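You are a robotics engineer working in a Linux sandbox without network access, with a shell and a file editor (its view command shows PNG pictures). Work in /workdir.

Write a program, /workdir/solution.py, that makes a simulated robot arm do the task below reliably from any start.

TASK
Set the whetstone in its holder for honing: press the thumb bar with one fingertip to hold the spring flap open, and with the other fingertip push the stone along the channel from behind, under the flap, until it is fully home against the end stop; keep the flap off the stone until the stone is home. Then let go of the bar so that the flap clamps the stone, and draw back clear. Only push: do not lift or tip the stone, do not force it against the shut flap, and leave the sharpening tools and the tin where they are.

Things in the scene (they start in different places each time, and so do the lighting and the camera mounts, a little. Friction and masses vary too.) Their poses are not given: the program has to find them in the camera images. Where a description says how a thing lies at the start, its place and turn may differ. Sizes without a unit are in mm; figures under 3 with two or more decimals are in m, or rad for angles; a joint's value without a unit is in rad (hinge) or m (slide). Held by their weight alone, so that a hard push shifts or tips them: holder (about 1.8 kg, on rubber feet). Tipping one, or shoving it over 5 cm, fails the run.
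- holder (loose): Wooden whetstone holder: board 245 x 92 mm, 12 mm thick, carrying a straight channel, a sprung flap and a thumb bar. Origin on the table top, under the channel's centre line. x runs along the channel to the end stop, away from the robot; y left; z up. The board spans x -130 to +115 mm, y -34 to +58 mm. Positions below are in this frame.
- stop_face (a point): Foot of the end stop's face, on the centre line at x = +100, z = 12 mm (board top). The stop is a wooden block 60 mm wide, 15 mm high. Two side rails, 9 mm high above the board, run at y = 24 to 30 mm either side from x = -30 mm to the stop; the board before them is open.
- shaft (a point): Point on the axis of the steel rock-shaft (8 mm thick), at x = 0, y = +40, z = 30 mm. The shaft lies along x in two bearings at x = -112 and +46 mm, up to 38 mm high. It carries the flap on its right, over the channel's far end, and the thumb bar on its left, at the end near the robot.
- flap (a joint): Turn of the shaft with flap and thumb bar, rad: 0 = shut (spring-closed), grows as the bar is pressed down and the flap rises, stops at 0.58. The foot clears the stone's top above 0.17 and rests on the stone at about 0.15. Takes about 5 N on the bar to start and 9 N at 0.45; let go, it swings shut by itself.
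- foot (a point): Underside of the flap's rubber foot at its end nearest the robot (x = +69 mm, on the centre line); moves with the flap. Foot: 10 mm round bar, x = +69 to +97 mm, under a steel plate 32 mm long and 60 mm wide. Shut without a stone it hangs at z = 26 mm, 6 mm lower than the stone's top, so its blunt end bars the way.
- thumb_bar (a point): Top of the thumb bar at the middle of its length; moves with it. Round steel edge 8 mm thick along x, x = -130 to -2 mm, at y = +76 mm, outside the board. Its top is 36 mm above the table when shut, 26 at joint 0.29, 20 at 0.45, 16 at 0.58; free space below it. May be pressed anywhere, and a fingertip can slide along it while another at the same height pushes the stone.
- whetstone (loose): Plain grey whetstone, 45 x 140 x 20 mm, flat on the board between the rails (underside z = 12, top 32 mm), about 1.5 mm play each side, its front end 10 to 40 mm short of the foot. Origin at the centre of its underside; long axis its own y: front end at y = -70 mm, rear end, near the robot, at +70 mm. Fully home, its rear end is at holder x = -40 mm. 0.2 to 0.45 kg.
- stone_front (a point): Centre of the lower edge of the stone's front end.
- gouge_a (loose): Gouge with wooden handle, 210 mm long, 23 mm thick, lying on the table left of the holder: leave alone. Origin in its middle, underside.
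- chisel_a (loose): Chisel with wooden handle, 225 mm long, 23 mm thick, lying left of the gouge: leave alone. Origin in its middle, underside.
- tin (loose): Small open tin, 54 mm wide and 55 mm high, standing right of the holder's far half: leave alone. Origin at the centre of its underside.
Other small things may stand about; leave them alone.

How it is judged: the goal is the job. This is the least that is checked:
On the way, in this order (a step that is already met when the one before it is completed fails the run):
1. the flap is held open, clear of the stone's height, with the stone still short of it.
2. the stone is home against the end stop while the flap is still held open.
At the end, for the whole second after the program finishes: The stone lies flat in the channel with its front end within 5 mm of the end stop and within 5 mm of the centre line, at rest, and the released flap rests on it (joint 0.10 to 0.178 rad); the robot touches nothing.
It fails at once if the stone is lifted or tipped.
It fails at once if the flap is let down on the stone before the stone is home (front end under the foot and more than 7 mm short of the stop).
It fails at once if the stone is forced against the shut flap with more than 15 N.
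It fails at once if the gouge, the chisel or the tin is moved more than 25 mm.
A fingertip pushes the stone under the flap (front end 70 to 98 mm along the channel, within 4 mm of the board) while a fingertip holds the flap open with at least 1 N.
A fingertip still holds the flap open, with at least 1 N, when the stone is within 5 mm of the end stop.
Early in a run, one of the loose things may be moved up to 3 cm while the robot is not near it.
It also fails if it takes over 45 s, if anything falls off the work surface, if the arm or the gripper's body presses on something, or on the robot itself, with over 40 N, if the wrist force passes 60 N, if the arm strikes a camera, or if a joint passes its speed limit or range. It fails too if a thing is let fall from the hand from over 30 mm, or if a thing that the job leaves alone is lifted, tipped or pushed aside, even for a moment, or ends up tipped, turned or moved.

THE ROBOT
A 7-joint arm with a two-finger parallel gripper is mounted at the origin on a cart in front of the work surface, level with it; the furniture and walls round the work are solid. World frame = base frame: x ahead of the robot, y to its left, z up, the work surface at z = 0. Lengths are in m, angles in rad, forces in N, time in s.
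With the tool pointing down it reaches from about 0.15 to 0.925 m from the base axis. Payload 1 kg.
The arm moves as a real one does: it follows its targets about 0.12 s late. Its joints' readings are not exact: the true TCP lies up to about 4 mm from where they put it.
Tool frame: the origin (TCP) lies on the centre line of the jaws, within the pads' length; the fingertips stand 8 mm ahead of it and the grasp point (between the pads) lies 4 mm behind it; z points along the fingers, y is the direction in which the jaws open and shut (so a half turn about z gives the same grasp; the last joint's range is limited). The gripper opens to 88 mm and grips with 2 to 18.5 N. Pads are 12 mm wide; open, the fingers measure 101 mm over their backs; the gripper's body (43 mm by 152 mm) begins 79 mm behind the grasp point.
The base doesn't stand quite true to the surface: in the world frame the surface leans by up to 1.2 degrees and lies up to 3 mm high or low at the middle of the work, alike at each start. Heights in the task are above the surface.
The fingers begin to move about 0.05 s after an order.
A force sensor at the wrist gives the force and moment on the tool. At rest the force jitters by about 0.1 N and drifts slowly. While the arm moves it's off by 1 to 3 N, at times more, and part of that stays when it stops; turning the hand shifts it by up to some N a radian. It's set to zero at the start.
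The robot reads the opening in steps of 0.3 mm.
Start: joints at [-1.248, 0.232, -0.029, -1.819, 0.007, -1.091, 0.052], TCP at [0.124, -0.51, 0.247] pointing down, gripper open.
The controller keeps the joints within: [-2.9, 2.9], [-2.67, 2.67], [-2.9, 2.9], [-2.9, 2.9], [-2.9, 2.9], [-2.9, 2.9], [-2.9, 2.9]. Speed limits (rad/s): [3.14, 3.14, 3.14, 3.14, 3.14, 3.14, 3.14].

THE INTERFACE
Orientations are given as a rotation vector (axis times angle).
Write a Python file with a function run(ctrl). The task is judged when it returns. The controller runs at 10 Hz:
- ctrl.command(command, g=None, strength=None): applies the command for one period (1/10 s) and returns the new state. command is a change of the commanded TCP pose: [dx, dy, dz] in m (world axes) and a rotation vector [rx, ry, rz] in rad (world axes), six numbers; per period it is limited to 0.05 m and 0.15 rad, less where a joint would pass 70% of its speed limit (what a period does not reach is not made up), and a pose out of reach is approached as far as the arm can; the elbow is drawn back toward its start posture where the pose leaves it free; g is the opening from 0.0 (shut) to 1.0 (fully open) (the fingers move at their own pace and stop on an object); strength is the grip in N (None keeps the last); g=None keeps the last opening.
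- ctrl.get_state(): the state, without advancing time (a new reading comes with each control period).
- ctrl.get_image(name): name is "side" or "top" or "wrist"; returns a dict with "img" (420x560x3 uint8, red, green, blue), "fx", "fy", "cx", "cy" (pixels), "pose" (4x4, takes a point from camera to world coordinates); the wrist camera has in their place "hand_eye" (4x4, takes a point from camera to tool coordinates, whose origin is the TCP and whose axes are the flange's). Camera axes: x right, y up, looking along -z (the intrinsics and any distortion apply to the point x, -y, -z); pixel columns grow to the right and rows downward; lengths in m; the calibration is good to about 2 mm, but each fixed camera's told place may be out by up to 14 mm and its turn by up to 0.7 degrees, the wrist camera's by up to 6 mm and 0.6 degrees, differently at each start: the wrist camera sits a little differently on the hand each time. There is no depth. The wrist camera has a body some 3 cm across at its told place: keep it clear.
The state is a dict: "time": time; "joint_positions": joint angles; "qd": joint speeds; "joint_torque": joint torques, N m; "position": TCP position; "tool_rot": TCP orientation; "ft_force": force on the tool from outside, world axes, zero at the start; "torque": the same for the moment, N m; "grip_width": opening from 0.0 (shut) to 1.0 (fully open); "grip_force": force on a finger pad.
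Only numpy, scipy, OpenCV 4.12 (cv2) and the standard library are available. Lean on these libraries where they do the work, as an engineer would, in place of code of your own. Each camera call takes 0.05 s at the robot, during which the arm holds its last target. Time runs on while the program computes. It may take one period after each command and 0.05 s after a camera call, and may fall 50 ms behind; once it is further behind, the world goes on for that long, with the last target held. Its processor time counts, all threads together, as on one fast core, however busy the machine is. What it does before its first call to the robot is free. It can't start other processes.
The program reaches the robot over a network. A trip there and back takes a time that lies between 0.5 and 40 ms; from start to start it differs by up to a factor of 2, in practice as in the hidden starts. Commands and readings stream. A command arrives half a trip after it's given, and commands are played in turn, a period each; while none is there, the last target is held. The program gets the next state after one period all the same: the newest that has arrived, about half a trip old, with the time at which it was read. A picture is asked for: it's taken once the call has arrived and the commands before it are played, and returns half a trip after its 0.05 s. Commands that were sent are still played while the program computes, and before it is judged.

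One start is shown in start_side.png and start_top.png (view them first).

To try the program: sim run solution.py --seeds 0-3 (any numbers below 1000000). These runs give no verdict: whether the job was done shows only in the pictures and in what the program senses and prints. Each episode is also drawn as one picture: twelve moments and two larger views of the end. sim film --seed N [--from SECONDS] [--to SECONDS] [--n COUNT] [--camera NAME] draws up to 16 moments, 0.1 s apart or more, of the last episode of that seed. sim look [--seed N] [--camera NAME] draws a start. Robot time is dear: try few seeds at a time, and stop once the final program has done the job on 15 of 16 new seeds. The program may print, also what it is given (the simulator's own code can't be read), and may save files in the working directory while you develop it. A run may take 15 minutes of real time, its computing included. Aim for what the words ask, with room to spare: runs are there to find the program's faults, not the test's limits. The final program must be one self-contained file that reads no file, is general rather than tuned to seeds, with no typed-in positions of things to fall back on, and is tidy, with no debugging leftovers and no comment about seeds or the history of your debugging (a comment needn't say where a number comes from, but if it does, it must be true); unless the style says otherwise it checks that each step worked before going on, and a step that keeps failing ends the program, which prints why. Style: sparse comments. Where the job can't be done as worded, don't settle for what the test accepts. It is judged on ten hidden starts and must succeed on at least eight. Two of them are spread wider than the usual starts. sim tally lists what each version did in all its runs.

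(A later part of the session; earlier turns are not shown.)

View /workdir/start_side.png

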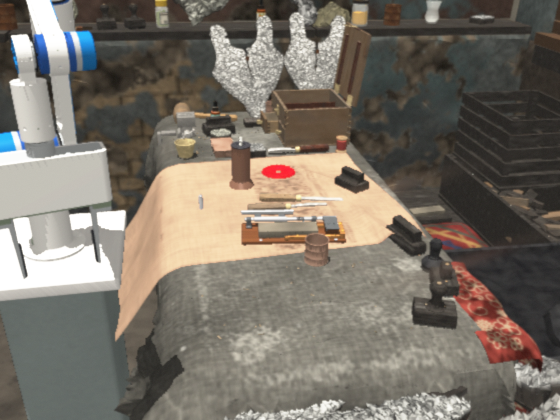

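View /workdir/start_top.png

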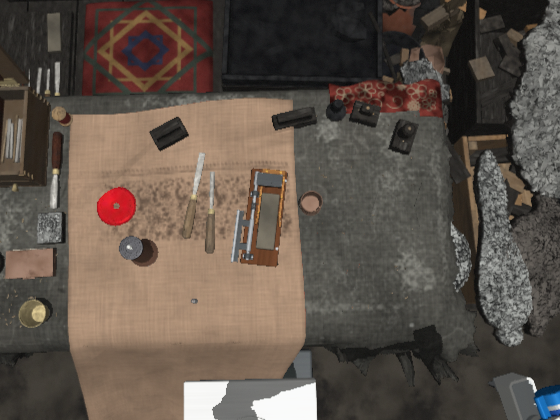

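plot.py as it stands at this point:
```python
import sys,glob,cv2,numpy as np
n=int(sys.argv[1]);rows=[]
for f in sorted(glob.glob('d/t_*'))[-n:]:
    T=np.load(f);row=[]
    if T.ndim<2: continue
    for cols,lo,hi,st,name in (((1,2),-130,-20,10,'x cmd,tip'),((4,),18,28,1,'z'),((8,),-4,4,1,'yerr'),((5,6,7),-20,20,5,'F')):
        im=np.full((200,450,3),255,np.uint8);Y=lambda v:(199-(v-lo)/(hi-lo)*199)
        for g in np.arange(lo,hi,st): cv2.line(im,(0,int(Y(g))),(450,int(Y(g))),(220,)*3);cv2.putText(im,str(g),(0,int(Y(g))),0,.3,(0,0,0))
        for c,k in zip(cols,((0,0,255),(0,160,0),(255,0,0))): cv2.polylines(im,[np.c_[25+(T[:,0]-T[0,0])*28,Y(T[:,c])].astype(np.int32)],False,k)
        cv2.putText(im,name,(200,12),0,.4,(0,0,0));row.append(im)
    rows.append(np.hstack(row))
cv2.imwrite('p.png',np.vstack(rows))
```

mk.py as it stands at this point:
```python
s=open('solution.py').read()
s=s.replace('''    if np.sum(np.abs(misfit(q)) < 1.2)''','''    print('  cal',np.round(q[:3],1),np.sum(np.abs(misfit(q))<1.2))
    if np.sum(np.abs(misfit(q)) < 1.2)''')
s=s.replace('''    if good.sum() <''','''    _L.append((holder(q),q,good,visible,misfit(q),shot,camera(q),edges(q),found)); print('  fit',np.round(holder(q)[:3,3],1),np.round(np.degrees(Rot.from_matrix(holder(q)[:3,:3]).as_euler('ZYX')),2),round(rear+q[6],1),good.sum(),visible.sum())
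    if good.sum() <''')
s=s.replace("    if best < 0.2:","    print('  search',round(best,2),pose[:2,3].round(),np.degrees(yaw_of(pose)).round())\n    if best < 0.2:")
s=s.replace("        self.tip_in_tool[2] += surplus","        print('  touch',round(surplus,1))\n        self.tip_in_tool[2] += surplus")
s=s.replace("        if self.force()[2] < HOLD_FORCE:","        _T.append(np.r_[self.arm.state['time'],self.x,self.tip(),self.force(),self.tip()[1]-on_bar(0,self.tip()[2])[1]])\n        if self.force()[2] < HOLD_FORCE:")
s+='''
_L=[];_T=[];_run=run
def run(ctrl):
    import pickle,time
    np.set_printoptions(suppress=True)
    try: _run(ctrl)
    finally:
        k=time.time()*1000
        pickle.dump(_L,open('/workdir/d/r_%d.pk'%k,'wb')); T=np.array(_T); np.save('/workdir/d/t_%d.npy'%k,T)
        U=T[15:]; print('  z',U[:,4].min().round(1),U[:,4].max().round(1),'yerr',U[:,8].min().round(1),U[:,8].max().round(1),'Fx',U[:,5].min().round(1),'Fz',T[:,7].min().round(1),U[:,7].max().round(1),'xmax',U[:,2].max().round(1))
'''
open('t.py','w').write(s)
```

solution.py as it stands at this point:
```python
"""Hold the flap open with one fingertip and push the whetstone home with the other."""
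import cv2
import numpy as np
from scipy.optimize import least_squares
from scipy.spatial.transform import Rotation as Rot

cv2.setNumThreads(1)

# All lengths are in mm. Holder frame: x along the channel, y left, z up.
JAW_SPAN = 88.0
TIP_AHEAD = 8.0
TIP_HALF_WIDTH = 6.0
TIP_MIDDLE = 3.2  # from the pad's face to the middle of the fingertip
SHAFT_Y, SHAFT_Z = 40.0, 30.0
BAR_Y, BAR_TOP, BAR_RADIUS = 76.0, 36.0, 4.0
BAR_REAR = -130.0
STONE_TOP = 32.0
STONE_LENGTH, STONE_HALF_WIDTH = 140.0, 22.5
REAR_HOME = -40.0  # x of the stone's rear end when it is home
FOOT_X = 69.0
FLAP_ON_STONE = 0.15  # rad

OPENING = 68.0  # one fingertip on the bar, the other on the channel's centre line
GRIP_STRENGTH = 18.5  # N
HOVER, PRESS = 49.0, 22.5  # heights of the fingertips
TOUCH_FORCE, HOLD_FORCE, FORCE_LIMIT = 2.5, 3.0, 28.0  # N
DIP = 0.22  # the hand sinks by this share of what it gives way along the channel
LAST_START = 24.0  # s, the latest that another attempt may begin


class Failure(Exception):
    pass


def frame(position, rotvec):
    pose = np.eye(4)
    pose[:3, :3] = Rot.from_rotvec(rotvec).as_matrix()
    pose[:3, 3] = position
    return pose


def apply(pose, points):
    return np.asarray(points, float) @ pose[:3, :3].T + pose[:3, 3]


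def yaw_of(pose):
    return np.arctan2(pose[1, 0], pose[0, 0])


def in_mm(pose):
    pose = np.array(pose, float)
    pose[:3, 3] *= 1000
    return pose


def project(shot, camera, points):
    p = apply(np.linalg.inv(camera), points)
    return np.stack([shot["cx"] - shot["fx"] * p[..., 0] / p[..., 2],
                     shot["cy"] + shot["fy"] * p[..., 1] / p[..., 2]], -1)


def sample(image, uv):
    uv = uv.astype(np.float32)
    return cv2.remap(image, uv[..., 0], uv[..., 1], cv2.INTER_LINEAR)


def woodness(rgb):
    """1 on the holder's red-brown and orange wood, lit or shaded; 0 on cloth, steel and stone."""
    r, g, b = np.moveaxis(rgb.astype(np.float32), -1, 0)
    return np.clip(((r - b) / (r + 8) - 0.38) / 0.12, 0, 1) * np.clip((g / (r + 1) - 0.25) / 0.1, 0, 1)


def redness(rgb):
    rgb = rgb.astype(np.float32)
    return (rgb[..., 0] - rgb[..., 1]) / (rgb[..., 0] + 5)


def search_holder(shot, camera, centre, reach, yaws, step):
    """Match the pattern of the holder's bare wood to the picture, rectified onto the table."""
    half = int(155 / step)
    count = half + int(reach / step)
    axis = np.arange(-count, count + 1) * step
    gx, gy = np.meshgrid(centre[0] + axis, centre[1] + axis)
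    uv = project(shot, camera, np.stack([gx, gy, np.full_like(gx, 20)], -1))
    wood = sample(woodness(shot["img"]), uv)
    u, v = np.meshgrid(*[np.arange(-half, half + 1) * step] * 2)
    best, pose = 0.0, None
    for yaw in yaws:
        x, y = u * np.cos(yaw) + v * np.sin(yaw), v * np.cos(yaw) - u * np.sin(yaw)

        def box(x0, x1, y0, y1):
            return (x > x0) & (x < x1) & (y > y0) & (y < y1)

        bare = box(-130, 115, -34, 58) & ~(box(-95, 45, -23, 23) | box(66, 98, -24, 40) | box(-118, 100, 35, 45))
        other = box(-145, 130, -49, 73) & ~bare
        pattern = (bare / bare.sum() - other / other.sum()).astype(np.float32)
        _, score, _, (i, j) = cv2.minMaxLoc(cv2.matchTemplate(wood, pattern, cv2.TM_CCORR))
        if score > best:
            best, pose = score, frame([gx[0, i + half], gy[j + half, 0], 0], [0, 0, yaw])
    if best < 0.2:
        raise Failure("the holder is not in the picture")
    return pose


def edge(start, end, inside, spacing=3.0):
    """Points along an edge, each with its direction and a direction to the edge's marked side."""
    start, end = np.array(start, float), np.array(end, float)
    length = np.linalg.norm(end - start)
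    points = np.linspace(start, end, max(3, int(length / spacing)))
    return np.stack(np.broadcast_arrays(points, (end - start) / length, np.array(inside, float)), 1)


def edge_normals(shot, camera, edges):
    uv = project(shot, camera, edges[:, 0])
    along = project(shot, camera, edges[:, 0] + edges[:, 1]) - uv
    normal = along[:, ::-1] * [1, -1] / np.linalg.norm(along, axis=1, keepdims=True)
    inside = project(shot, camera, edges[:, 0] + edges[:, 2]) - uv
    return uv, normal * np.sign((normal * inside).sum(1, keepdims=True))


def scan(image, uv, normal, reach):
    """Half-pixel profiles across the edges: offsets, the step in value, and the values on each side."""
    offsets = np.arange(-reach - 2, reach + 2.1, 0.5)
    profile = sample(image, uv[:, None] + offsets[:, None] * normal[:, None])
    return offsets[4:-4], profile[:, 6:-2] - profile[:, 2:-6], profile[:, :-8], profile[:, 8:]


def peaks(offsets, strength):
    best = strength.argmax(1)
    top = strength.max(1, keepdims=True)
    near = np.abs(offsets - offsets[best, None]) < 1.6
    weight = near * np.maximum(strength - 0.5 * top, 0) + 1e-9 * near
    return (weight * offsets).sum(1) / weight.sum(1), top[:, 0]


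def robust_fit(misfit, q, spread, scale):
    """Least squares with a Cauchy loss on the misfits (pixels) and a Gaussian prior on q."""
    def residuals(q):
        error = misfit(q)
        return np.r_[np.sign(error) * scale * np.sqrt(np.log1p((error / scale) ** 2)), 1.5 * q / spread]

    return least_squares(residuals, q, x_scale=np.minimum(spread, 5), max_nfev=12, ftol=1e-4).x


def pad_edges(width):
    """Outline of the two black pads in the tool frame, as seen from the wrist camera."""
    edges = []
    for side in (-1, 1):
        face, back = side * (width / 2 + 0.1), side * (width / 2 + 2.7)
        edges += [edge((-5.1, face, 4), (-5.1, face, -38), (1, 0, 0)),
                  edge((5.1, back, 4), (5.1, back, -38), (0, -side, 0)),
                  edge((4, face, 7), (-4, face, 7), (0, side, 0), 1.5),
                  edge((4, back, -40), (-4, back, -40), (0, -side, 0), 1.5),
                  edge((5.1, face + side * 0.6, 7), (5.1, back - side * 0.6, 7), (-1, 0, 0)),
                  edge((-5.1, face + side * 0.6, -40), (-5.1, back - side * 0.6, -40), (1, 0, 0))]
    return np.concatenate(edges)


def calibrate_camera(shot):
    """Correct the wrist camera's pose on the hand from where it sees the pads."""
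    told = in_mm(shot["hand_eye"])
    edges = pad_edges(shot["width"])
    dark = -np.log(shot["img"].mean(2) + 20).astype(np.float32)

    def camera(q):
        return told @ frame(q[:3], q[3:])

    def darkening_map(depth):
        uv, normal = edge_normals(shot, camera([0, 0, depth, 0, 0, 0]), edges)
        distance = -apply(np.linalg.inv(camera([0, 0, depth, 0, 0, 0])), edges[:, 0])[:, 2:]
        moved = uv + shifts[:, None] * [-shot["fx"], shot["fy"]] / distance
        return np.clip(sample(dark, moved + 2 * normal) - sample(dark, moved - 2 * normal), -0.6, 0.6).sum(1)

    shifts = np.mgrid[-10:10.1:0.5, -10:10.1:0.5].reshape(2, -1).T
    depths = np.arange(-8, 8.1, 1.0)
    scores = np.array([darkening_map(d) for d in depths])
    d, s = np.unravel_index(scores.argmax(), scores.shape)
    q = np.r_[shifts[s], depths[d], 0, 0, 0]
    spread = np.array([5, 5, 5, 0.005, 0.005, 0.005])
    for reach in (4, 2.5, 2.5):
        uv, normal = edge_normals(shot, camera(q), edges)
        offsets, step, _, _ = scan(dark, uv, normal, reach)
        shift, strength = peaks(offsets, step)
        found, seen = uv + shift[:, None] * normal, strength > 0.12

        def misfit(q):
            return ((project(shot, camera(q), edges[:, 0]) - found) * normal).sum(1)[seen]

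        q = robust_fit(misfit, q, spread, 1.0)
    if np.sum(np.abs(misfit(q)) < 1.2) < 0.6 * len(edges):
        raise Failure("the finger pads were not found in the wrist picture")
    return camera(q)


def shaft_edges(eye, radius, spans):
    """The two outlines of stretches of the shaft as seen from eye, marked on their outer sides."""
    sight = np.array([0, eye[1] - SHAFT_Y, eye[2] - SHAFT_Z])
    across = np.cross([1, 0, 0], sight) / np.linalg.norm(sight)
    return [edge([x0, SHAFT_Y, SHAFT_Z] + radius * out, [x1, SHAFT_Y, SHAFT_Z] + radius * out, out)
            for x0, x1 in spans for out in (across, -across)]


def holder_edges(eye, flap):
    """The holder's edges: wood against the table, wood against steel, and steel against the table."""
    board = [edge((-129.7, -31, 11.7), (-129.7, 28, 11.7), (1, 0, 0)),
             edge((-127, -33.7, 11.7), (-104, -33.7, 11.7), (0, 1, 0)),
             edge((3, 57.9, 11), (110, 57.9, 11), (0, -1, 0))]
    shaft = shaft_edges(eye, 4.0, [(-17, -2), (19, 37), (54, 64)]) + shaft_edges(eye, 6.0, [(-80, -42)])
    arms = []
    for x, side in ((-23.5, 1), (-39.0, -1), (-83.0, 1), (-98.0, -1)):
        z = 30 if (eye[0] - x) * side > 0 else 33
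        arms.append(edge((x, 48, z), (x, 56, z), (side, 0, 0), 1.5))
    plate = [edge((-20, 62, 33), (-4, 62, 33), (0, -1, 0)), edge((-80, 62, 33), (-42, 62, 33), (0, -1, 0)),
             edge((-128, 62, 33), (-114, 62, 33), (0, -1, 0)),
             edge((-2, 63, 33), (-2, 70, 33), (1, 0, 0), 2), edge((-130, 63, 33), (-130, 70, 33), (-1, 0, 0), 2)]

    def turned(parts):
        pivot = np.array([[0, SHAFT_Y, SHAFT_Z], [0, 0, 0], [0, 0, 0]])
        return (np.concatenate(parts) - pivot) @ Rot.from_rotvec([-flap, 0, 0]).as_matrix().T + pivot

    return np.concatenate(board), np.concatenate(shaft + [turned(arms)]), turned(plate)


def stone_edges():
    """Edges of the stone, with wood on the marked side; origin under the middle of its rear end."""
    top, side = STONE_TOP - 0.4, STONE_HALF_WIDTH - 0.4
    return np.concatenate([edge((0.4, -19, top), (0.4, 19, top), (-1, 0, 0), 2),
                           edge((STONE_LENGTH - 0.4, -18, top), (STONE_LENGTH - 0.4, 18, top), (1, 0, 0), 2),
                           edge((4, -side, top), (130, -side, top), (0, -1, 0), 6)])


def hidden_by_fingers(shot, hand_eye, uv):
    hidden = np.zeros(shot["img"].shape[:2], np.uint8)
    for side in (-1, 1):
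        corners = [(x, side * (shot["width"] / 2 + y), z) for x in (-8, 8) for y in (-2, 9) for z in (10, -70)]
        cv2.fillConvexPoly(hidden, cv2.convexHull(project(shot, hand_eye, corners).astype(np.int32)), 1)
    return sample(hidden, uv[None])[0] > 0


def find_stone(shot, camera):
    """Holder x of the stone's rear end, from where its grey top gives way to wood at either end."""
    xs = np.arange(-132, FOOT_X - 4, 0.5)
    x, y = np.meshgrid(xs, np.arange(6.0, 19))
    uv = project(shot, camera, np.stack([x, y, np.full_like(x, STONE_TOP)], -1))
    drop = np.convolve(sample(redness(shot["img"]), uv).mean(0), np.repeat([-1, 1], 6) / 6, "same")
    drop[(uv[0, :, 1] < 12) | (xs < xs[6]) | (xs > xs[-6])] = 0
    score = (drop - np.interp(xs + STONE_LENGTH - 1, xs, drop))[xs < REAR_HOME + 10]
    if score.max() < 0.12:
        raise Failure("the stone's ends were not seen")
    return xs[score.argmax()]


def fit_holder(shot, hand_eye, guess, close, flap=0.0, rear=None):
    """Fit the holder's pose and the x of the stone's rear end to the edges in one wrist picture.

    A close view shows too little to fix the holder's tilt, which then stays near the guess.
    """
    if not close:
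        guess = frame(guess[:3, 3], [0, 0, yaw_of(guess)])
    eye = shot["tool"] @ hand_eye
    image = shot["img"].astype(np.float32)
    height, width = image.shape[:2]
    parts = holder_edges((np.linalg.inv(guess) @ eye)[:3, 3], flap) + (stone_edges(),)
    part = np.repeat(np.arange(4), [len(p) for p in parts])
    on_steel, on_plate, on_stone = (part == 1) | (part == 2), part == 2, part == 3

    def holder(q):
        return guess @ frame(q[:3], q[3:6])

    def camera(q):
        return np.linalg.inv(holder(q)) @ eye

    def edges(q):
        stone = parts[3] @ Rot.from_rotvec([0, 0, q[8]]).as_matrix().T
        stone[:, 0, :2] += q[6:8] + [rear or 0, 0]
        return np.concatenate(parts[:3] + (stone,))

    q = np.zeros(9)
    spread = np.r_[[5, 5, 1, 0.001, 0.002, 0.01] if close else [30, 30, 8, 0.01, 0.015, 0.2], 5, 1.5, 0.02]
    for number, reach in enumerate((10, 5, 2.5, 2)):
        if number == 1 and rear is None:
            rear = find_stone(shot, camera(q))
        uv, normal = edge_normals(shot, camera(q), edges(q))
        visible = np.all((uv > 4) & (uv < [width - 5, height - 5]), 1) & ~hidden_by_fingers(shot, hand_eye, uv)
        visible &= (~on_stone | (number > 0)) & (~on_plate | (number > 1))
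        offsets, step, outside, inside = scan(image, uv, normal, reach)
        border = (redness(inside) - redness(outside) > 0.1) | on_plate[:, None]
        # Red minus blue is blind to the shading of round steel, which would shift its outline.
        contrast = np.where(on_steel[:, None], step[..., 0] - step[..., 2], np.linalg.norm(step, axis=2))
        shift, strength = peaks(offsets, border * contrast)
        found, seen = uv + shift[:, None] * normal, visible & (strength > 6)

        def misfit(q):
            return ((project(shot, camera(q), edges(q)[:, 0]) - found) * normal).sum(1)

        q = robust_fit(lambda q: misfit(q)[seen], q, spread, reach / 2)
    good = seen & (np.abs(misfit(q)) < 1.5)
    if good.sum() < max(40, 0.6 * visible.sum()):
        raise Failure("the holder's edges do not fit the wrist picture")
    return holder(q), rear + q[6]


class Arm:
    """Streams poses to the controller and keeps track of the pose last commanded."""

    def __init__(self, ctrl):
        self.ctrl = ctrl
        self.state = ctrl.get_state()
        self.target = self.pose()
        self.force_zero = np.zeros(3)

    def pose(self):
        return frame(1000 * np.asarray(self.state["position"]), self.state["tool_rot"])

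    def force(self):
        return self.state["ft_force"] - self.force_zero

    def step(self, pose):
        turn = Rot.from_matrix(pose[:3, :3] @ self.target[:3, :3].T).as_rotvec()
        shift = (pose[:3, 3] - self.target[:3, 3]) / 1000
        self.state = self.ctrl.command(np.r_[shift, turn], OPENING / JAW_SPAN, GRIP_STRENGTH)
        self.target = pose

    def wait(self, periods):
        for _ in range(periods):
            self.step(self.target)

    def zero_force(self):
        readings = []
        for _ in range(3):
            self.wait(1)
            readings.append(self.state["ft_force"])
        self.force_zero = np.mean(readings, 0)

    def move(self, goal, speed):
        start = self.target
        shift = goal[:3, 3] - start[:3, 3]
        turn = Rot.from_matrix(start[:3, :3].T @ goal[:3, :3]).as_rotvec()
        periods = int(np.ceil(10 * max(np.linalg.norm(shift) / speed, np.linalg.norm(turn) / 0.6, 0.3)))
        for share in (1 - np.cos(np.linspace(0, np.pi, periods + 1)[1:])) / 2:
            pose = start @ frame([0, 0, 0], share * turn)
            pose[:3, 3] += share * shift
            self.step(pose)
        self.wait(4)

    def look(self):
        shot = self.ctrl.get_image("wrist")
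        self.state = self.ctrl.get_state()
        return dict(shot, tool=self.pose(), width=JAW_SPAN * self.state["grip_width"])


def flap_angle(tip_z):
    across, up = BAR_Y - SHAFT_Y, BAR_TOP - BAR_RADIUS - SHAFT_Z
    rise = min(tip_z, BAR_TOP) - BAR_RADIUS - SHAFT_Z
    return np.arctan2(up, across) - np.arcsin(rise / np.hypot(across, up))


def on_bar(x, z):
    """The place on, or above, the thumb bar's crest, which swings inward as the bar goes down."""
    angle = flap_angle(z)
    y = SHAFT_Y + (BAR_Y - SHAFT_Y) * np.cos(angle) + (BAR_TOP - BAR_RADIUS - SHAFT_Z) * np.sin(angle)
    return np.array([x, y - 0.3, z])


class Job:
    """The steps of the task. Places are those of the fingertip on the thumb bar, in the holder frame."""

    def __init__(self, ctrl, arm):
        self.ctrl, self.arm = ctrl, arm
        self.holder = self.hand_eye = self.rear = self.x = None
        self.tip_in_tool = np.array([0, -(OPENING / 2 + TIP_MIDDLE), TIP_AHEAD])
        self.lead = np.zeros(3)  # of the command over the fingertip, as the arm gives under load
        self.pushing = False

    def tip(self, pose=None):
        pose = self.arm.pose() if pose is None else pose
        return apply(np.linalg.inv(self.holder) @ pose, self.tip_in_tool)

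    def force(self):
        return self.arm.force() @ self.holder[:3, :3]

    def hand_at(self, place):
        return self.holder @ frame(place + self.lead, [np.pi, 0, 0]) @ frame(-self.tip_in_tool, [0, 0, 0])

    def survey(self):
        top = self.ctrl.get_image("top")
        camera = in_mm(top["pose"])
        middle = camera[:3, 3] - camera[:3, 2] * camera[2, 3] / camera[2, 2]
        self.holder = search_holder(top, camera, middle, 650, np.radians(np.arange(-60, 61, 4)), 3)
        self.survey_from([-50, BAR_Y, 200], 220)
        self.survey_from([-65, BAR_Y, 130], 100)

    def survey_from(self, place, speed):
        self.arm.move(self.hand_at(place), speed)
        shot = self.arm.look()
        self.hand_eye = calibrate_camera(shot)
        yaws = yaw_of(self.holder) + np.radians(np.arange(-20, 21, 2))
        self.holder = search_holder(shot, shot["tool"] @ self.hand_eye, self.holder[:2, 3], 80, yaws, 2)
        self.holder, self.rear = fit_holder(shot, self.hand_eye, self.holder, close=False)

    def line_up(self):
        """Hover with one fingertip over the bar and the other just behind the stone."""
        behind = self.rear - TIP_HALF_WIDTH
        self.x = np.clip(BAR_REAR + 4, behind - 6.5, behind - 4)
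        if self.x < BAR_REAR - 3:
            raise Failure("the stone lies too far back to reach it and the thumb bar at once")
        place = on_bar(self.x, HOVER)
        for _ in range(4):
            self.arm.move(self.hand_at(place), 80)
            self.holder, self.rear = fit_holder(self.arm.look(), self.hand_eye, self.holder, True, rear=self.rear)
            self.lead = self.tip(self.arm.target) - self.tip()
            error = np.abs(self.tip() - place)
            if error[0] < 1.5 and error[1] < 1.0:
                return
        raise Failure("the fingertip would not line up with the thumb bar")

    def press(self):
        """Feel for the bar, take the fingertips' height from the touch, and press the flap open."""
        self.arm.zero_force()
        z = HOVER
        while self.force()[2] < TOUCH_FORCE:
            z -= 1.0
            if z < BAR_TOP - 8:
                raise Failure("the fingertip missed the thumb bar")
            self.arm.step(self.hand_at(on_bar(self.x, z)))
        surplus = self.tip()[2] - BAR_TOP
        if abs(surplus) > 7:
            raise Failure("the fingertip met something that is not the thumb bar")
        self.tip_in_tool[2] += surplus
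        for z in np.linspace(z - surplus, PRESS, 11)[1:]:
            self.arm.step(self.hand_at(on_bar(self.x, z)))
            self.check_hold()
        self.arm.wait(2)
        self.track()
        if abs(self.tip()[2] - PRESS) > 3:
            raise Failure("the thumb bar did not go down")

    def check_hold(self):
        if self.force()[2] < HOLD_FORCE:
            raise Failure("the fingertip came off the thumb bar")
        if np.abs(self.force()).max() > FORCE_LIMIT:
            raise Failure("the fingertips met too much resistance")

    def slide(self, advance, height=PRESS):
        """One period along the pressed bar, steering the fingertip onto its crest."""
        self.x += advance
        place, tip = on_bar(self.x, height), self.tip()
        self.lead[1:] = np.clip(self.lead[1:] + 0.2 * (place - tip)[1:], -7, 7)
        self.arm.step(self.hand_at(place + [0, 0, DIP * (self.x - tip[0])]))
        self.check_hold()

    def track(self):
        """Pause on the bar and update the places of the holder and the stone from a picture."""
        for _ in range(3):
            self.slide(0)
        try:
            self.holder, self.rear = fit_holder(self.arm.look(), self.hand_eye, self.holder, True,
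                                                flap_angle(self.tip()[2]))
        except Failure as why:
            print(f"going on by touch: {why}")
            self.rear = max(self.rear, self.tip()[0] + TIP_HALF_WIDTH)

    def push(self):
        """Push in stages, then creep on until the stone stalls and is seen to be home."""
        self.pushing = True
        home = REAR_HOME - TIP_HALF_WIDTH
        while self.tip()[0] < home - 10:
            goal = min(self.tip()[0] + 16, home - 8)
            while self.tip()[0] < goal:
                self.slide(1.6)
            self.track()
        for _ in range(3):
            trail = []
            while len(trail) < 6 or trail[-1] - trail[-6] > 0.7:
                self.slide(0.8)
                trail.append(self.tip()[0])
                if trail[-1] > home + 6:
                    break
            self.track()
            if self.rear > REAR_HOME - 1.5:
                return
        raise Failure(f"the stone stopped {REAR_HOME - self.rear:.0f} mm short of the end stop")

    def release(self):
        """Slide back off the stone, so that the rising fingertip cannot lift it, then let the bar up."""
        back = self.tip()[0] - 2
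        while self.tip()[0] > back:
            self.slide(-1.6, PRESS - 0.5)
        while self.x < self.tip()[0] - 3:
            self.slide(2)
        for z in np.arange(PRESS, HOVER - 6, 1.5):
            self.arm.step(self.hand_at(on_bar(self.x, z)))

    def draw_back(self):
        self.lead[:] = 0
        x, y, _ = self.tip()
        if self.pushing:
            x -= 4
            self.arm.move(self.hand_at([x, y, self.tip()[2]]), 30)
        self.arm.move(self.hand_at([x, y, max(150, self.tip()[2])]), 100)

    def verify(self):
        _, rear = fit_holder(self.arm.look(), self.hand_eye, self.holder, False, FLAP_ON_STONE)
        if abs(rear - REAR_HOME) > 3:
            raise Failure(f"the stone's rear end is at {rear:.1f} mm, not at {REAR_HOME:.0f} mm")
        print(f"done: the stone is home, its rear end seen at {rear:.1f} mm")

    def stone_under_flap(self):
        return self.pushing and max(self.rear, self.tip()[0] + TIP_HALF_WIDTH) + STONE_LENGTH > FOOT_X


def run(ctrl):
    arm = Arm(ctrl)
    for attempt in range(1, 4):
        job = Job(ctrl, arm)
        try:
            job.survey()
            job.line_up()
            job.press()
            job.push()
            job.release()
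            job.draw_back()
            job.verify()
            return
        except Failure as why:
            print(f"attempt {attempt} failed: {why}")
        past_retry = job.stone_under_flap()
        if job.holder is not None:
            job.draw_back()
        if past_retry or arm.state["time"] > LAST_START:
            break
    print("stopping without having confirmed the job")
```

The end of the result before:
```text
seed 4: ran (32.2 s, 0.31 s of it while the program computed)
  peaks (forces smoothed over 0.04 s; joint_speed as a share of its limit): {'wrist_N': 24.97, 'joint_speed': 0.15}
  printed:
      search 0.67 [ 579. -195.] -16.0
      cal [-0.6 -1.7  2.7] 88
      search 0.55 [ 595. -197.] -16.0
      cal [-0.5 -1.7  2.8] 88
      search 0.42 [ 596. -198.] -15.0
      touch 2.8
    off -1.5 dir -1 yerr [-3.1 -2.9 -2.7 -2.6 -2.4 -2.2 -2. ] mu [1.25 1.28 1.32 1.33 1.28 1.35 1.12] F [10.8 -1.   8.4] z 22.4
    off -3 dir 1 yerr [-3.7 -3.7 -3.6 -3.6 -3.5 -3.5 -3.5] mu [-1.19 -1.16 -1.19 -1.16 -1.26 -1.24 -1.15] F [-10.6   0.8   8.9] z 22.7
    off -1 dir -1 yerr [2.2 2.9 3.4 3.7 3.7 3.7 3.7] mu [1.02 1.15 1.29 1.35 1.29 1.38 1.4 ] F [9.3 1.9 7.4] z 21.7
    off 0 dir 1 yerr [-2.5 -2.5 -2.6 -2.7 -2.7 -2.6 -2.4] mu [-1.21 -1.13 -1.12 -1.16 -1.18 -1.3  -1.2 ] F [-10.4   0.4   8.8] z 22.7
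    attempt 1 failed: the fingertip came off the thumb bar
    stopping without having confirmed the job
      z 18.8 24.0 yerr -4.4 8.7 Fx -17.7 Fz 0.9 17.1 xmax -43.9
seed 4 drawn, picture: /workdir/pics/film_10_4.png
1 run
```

```bash
cd /workdir; python3 - <<'E'
s=open('solution.py').read()
s=s.replace('''        self.lead[1:] = np.clip(self.lead[1:] + 0.2 * (place - tip)[1:], -7, 7)
        self.arm.step(self.hand_at(place + [0, 0, DIP * (self.x - tip[0])]))
''','''        error = place - tip
        self.lead[2] = np.clip(self.lead[2] + 0.15 * error[2], -7, 7)
        self.arm.step(self.hand_at(place + [0, 0.5 * error[1], DIP * error[0]]))
        if abs(self.tip()[0] - tip[0]) > 0.5:  # a stuck fingertip would only wind the correction up
            self.lead[1] = np.clip(self.lead[1] + 0.1 * error[1], -4, 4)
''')
s=s.replace('''        yaws = yaw_of(self.holder) + np.radians(np.arange(-20, 21, 2))
        self.holder = search_holder(shot, shot["tool"] @ self.hand_eye, self.holder[:2, 3], 80, yaws, 2)
        self.holder, self.rear = fit_holder(shot, self.hand_eye, self.holder, close=False)
''','''        self.holder, self.rear = locate_holder(shot, self.hand_eye, self.holder)
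''')
s=s.replace('''class Arm:''','''def locate_holder(shot, hand_eye, guess):
    """Fit the holder in a wide wrist picture, searching around the guess if it is not there."""
    with suppress(Failure):
        return fit_holder(shot, hand_eye, guess, close=False)
    yaws = yaw_of(guess) + np.radians(np.arange(-20, 21, 2))
    match = search_holder(shot, shot["tool"] @ hand_eye, guess[:2, 3], 80, yaws, 2)
    for along in (0, 7, -7, 14):  # the match is least sure along the channel
        with suppress(Failure):
            return fit_holder(shot, hand_eye, match @ frame([along, 0, 0], [0, 0, 0]), close=False)
    raise Failure("the holder's edges do not fit the wrist picture")


class Arm:''')
s=s.replace('import cv2\n','from contextlib import suppress\n\nimport cv2\n')
s=s.replace('max(40, 0.6 * visible.sum())','max(40, (0.6 if close else 0.8) * visible.sum())')
s=s.replace('''        for _ in range(3):
            trail = []
            while len(trail) < 6 or trail[-1] - trail[-6] > 0.7:
                self.slide(0.8)
                trail.append(self.tip()[0])
                if trail[-1] > home + 6:
                    break
            self.track()
            if self.rear > REAR_HOME - 1.5:
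                return
''','''        for _ in range(3):
            trail = [self.tip()[0]]
            while trail[-1] < home + 3:
                self.slide(0.8)
                trail.append(self.tip()[0])
                if len(trail) > 5 and trail[-1] > home - 0.5 and trail[-1] - trail[-5] < 0.5:
                    break
            self.slide(-3)
            self.track()
            if self.rear > REAR_HOME - 1:
                return
''')
s=s.replace('''        _, rear = fit_holder(self.arm.look(), self.hand_eye, self.holder, False, FLAP_ON_STONE)''','''        _, rear = fit_holder(self.arm.look(), self.hand_eye, self.holder, False, FLAP_ON_STONE)''')
open('solution.py','w').write(s)
E
sed -i "s/U=T\[15:\]; print/U=T[15:]; len(U) and print/" mk.py; python3 mk.py; python3 - <<'E'
s=open('/workdir/t.py').read()
s=s.replace("frame(place + self.lead, [np.pi, 0, 0])","frame(place + self.lead, TILT) @ frame([0,0,0],[np.pi, 0, 0])").replace("_L=[];","TILT=np.zeros(3)\n_L=[];")
s=s.replace("            job.release()\n","            experiment(job)\n            job.release()\n")
s+='''
def experiment(job):
    global TILT
    for r,p in ((0,-4),(0,4),(0,10),(0,-10),(-5,0),(5,0)):
        goal=np.radians([r,p,0])
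        for d in (-1,1):
            rec=[]
            while (job.tip()[0]>-85 if d<0 else job.tip()[0]<-60):
                TILT=TILT+np.clip(goal-TILT,-.02,.02)
                job.slide(3*d); t=job.tip(); rec.append(np.r_[t,job.force(),t[1]-on_bar(0,t[2])[1]])
            q=np.array(rec)[-7:]
            print('tilt',r,p,'dir',d,'yerr',q[:,6].round(1),'mu',(q[:,3]/q[:,5]).round(2),'F',q[:,3:6].mean(0).round(1),'z',q[:,2].mean().round(1))
    TILT=TILT*0
'''
open('/workdir/e.py','w').write(s)
E
sim run e.py --seeds 4 | grep -v '  fit'
```

```text
seed 4: ran (44.5 s, 0.27 s of it while the program computed)
  peaks (forces smoothed over 0.04 s; joint_speed as a share of its limit): {'wrist_N': 22.89, 'joint_speed': 0.2}
  printed:
      search 0.67 [ 579. -195.] -16.0
      cal [-0.6 -1.7  2.7] 88
      search 0.55 [ 595. -197.] -16.0
      cal [-0.5 -1.7  2.8] 88
      touch 2.9
    tilt 0 -4 dir -1 yerr [-0.8 -0.3  0.6  0.7  0.8  0.7  0.7] mu [1.24 1.11 1.13 1.22 1.14 1.11 0.99] F [9.  0.1 7.9] z 22.1
    tilt 0 -4 dir 1 yerr [0.2 0.2 0.3 0.3 0.4 0.4 0.4] mu [-1.16 -1.15 -1.19 -1.1  -1.47 -1.17 -1.13] F [-8.8  2.3  7.5] z 22.8
    tilt 0 4 dir -1 yerr [0.7 0.5 0.4 0.3 0.3 0.2 0.2] mu [1.16 1.08 0.91 1.13 0.58 1.09 0.6 ] F [7.2 1.  7.9] z 21.4
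    tilt 0 4 dir 1 yerr [-0.8 -1.1 -1.5 -1.7 -1.8 -1.7 -1.8] mu [-1.09 -1.11 -1.11 -1.07 -1.11 -1.12 -1.06] F [-8.7  0.3  7.9] z 23.1
    tilt 0 10 dir -1 yerr [-1.  -0.6  0.1  1.   1.   0.9  0.8] mu [1.32 1.19 1.08 1.35 1.05 1.14 1.1 ] F [ 9.4 -0.9  8. ] z 21.4
    tilt 0 10 dir 1 yerr [0.4 0.3 0.3 0.3 0.4 0.5 0.5] mu [-1.15 -1.08 -0.92 -0.9  -0.69 -0.6  -0.85] F [-6.5  1.4  7.4] z 23.5
    tilt 0 -10 dir -1 yerr [0.8 0.7 0.6 0.5 0.4 0.2 0.1] mu [1.26 1.28 1.25 1.21 1.28 1.34 1.25] F [9.2 1.1 7.3] z 22.6
    tilt 0 -10 dir 1 yerr [0.3 0.4 0.4 0.3 0.1 0.1 0.2] mu [-1.16 -1.07 -1.14 -1.12 -0.68 -0.65 -1.13] F [-7.7  1.3  7.7] z 22.8
    tilt -5 0 dir -1 yerr [0.7 0.6 0.5 0.3 0.3 0.3 0.3] mu [1.09 0.88 0.57 1.12 1.34 0.66 1.42] F [7.6 2.  7.8] z 21.5
    tilt -5 0 dir 1 yerr [-0.9 -1.2 -1.6 -1.8 -1.9 -2.1 -2.5] mu [-1.13 -1.07 -0.66 -1.02 -1.1  -1.07 -1.11] F [-8.   0.7  7.7] z 23.0
    tilt 5 0 dir -1 yerr [-1.4 -1.4 -1.2 -0.8 -0.1  0.9  0.9] mu [1.24 1.08 1.19 1.25 1.19 1.22 1.13] F [ 9.7 -1.6  8.2] z 21.9
    tilt 5 0 dir 1 yerr [1.  1.  1.  1.  1.  0.9 0.6] mu [-0.99 -1.17 -1.24 -1.22 -1.35 -1.23 -0.79] F [-8.2  1.5  7.2] z 22.9
    done: the stone is home, its rear end seen at -39.6 mm
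      z 20.5 24.2 yerr -2.5 1.3 Fx -15.3 Fz 5.2 17.1 xmax -44.5
seed 4 drawn, picture: /workdir/pics/film_11_4.png
1 run
```

```bash
cd /workdir; python3 - <<'E'
s=open('solution.py').read()
s=s.replace('''        home = REAR_HOME - TIP_HALF_WIDTH
''','''        home = REAR_HOME - TIP_HALF_WIDTH
        origin = self.holder[:3, 3]
''')
s=s.replace('''                self.slide(1.6)
            self.track()
''','''                self.slide(1.6)
            self.track()
            if np.linalg.norm(self.holder[:3, 3] - origin) > 25:
                raise Failure("the holder is being dragged along the table")
''')
open('solution.py','w').write(s)
E
python3 mk.py; sim run t.py --seeds 1,3,5,6,7,8,9,10; python3 plot.py 8
```

View /workdir/p.png

```text
seed 1: ran (24.12 s, 0.3 s of it while the program computed)
  peaks (forces smoothed over 0.04 s; joint_speed as a share of its limit): {'wrist_N': 20.44, 'joint_speed': 0.18}
  printed:
      search 0.68 [559.   4.] 16.0
      cal [ 3.4  3.2 -1.6] 88
      fit [560.8  10.1 -11.5] [13.8  -0.28  0.09] -113.9 37 208
      search 0.42 [569. -10.] 14.0
      fit [569.8 -10.4  -3.3] [14.96 -0.44  0.94] -97.9 200 207
      cal [ 3.4  3.2 -1.6] 88
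      fit [570.6 -11.   -2.7] [14.75 -0.57  0.9 ] -98.0 182 193
      fit [571.  -12.4  -2.9] [14.58 -0.58  0.91] -98.0 117 121
      touch 3.7
      fit [571.2 -12.5  -3.1] [14.65 -0.59  0.91] -97.8 100 114
      fit [571.  -12.   -2.8] [14.83 -0.58  0.92] -83.5 107 124
      fit [570.7 -11.5  -2.6] [14.94 -0.66  0.93] -63.9 121 137
      fit [570.4 -11.3  -1.5] [14.84 -0.64  0.94] -46.3 114 128
      fit [570.3 -11.1  -0.7] [14.81 -0.63  0.95] -38.1 115 125
      fit [570.7 -10.5  -1.6] [14.9 -0.8  0.9] -39.3 179 183
    done: the stone is home, its rear end seen at -39.3 mm
      z 21.3 23.4 yerr -1.4 0.5 Fx -14.0 Fz 5.2 15.8 xmax -43.6
seed 3: ran (24.76 s, 0.28 s of it while the program computed)
  peaks (forces smoothed over 0.04 s; joint_speed as a share of its limit): {'wrist_N': 22.29, 'joint_speed': 0.11}
  printed:
      search 0.62 [ 505. -299.] 4.0
      cal [-1.   1.1 -3.6] 88
      fit [ 504.7 -309.   -17. ] [ 2.01 -0.32 -0.21] -99.3 54 210
      search 0.49 [ 509. -285.] 2.0
      fit [ 507.4 -285.5   -7.9] [ 2.26 -0.49  0.67] -103.4 195 202
      cal [-1.1  1.1 -3.7] 88
      fit [ 507.3 -286.1   -8. ] [ 2.36 -0.3   1.  ] -103.4 182 193
      fit [ 507.6 -287.8   -7.9] [ 2.07 -0.31  1.01] -103.6 99 115
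      touch 3.6
      fit [ 507.7 -288.2   -7.9] [ 2.08 -0.31  1.01] -103.5 90 109
      fit [ 507.5 -287.8   -7.9] [ 2.09 -0.3   1.01] -92.1 97 116
      fit [ 507.5 -287.1   -7.5] [ 2.27 -0.36  1.03] -73.0 107 129
      fit [ 507.1 -286.7   -6.7] [ 2.27 -0.37  1.04] -54.1 97 124
      fit [ 507.1 -286.5   -6.1] [ 2.21 -0.37  1.06] -45.8 106 128
      fit [ 507.1 -286.3   -5.6] [ 2.22 -0.38  1.07] -38.3 110 129
      fit [ 507.8 -285.7   -6.2] [ 2.41 -0.76  0.89] -39.9 166 181
    done: the stone is home, its rear end seen at -39.9 mm
      z 21.2 23.5 yerr -1.9 0.9 Fx -15.6 Fz 5.3 15.9 xmax -43.5
seed 5: ran (23.83 s, 0.25 s of it while the program computed)
  peaks (forces smoothed over 0.04 s; joint_speed as a share of its limit): {'wrist_N': 18.16, 'joint_speed': 0.16}
  printed:
      search 0.66 [ 511. -192.] -8.0
      cal [-1.9 -3.6  0.1] 88
      fit [ 516.3 -191.    -6.4] [-8.02 -0.15  0.61] -104.3 186 206
      cal [-2.  -3.6  0.1] 88
      fit [ 516.5 -192.    -6.3] [-8.19 -0.17  0.57] -104.2 172 192
      fit [ 516.4 -193.6   -6.1] [-8.33 -0.18  0.58] -104.3 106 114
      touch 3.8
      fit [ 516.6 -193.9   -5.9] [-8.37 -0.2   0.59] -104.3 84 102
      fit [ 516.6 -193.3   -5.8] [-8.21 -0.2   0.6 ] -91.7 94 113
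      fit [ 516.7 -192.7   -5.3] [-8.04 -0.26  0.61] -73.9 100 127
      fit [ 516.4 -192.3   -5.4] [-8.05 -0.35  0.64] -54.9 120 143
      fit [ 516.3 -192.1   -4.6] [-8.11 -0.35  0.65] -45.3 106 130
      fit [ 516.5 -191.9   -4.3] [-8.03 -0.37  0.67] -38.6 108 130
      fit [ 517.  -191.4   -4.1] [-8.04 -0.62  0.76] -39.4 160 178
    done: the stone is home, its rear end seen at -39.4 mm
      z 21.4 23.4 yerr -1.7 1.1 Fx -13.3 Fz 5.1 12.6 xmax -43.8
seed 6: ran (22.22 s, 0.26 s of it while the program computed)
  peaks (forces smoothed over 0.04 s; joint_speed as a share of its limit): {'wrist_N': 18.37, 'joint_speed': 0.15}
  printed:
      search 0.56 [ 500. -230.] -4.0
      cal [-2.4  2.  -5.2] 88
      fit [ 500.5 -223.8   -7. ] [-4.63 -0.09  0.48] -81.8 198 208
      cal [-2.4  2.  -5.3] 88
      fit [ 501.3 -224.5   -4.5] [-4.82 -0.71  1.12] -81.3 164 174
      fit [ 501.  -225.6   -4.7] [-4.93 -0.72  1.12] -81.3 119 131
      touch 1.8
      fit [ 501.2 -225.9   -5. ] [-4.88 -0.7   1.12] -81.3 105 118
      fit [ 500.9 -225.5   -5.2] [-4.87 -0.65  1.12] -66.3 107 124
      fit [ 500.8 -225.1   -5.6] [-4.75 -0.66  1.12] -47.4 105 123
      fit [ 502.8 -225.1   -5.8] [-5.07 -0.66  1.13] -38.8 106 118
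      fit [ 503.5 -224.2   -4.3] [-5.1  -0.71  1.04] -39.2 175 179
    done: the stone is home, its rear end seen at -39.2 mm
      z 21.2 23.4 yerr -1.2 0.6 Fx -11.1 Fz 5.3 14.8 xmax -42.0
seed 7: ran (22.92 s, 0.19 s of it while the program computed)
  peaks (forces smoothed over 0.04 s; joint_speed as a share of its limit): {'wrist_N': 16.61, 'joint_speed': 0.16}
  printed:
      search 0.68 [ 584. -143.] -8.0
      cal [ 1.4  1.  -2.6] 88
      fit [ 582.1 -142.1   -5.8] [-9.74 -0.07  0.43] -98.4 200 209
      cal [ 1.5  1.  -2.6] 88
      fit [ 582.6 -142.6   -5.9] [-9.82  0.06  0.81] -98.4 178 193
      fit [ 583.  -143.7   -5.8] [-9.96  0.05  0.81] -98.5 116 119
      touch 3.6
      fit [ 583.2 -143.9   -5.8] [-9.94  0.03  0.82] -98.5 92 108
      fit [ 583.2 -143.6   -5.5] [-9.86  0.03  0.83] -84.1 99 123
      fit [ 583.  -143.1   -5.2] [-9.74 -0.01  0.84] -65.9 116 136
      fit [ 582.7 -142.8   -4.3] [-9.87 -0.    0.85] -45.0 114 128
      fit [ 585.  -142.9   -3.7] [-10.15   0.01   0.86] -38.4 117 130
      fit [ 585.4 -142.5   -3.3] [-10.01  -0.47   0.75] -39.7 178 183
    done: the stone is home, its rear end seen at -39.7 mm
      z 21.3 23.9 yerr -1.8 1.5 Fx -12.1 Fz 5.2 13.1 xmax -41.8
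seed 8: ran (22.89 s, 0.27 s of it while the program computed)
  peaks (forces smoothed over 0.04 s; joint_speed as a share of its limit): {'wrist_N': 18.78, 'joint_speed': 0.15}
  printed:
      search 0.63 [ 537. -180.] 8.0
      cal [ 1.9  2.5 -2.1] 88
      fit [ 535.5 -172.7   -5.6] [ 9.16 -0.79  0.58] -84.4 197 210
      cal [ 1.9  2.5 -2.1] 88
      fit [ 536.2 -173.2   -3.9] [ 9.18 -1.01  0.94] -84.4 169 176
      fit [ 536.1 -174.1   -3.9] [ 9.14 -1.01  0.95] -84.4 124 132
      touch 2.5
      fit [ 536.3 -174.3   -4.2] [ 9.19 -0.99  0.95] -84.4 104 125
      fit [ 536.  -173.9   -4.3] [ 9.24 -0.97  0.94] -71.5 111 131
      fit [ 535.8 -173.5   -4.4] [ 9.24 -0.98  0.95] -53.2 109 125
      fit [ 535.7 -173.2   -3.7] [ 9.21 -0.97  0.96] -44.5 112 127
      fit [ 537.8 -172.9   -4. ] [ 8.94 -0.97  0.96] -38.5 113 125
      fit [ 538.3 -172.5   -4. ] [ 8.99 -0.95  0.82] -39.4 178 183
    done: the stone is home, its rear end seen at -39.4 mm
      z 21.2 23.5 yerr -1.4 0.5 Fx -13.0 Fz 5.6 15.0 xmax -41.5
seed 9: ran (23.28 s, 0.27 s of it while the program computed)
  peaks (forces smoothed over 0.04 s; joint_speed as a share of its limit): {'wrist_N': 20.61, 'joint_speed': 0.12}
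  printed:
      search 0.62 [ 530. -333.] 8.0
      cal [-2.6  1.8 -3. ] 86
      fit [ 518.6 -337.9   -9. ] [ 9.19 -0.77  0.84] -88.2 205 213
      cal [-2.6  1.7 -2.9] 87
      fit [ 519.1 -338.7   -7.3] [ 8.96 -0.97  1.1 ] -88.0 164 175
      fit [ 518.7 -340.    -7.7] [ 8.84 -0.99  1.11] -88.0 116 126
      touch 2.8
      fit [ 518.5 -340.5   -8.1] [ 8.85 -0.98  1.11] -88.0 100 114
      fit [ 518.5 -340.    -7.8] [ 8.96 -0.96  1.11] -76.1 103 124
      fit [ 518.2 -339.5   -7.5] [ 8.94 -1.    1.13] -57.1 122 139
      fit [ 519.  -339.1   -7.1] [ 8.84 -0.99  1.14] -46.5 105 125
      fit [ 518.5 -339.    -7. ] [ 8.97 -0.99  1.15] -38.6 107 127
      fit [ 519.2 -338.5   -7.3] [ 9.03 -0.97  1.06] -39.4 171 181
    done: the stone is home, its rear end seen at -39.4 mm
      z 21.1 23.4 yerr -1.9 0.5 Fx -14.1 Fz 5.6 16.1 xmax -43.8
seed 10: ran (23.86 s, 0.24 s of it while the program computed)
  peaks (forces smoothed over 0.04 s; joint_speed as a share of its limit): {'wrist_N': 22.59, 'joint_speed': 0.16}
  printed:
      search 0.64 [ 545. -128.] -12.0
      cal [2.9 3.3 2.5] 88
      fit [ 547.9 -131.2   -4.8] [-12.58  -0.17   0.63] -93.1 202 209
      cal [2.9 3.3 2.5] 88
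      fit [ 548.2 -132.    -4.8] [-12.56  -0.17   0.83] -93.2 180 190
      fit [ 547.9 -133.3   -4.8] [-12.74  -0.19   0.84] -93.3 120 126
      touch 3.6
      fit [ 547.9 -133.6   -5. ] [-12.78  -0.18   0.85] -93.2 102 120
      fit [ 548.3 -133.1   -4.7] [-12.54  -0.22   0.86] -75.1 112 130
      fit [ 547.6 -132.6   -4.8] [-12.56  -0.25   0.87] -55.6 132 146
      fit [ 547.7 -132.4   -4.3] [-12.5   -0.25   0.88] -46.8 114 127
      fit [ 547.6 -132.3   -4. ] [-12.56  -0.24   0.89] -38.8 119 132
      fit [ 548.7 -131.8   -2.9] [-12.56  -0.72   0.77] -39.6 179 183
    done: the stone is home, its rear end seen at -39.6 mm
      z 21.4 23.7 yerr -1.3 1.5 Fx -16.7 Fz 4.2 15.7 xmax -44.6
seed 1 drawn, picture: /workdir/pics/film_19_1.png
seed 3 drawn, picture: /workdir/pics/film_19_3.png
seed 5 drawn, picture: /workdir/pics/film_19_5.png
seed 6 drawn, picture: /workdir/pics/film_19_6.png
seed 7 drawn, picture: /workdir/pics/film_19_7.png
seed 8 drawn, picture: /workdir/pics/film_19_8.png
seed 9 drawn, picture: /workdir/pics/film_19_9.png
seed 10 drawn, picture: /workdir/pics/film_19_10.png
8 run
```

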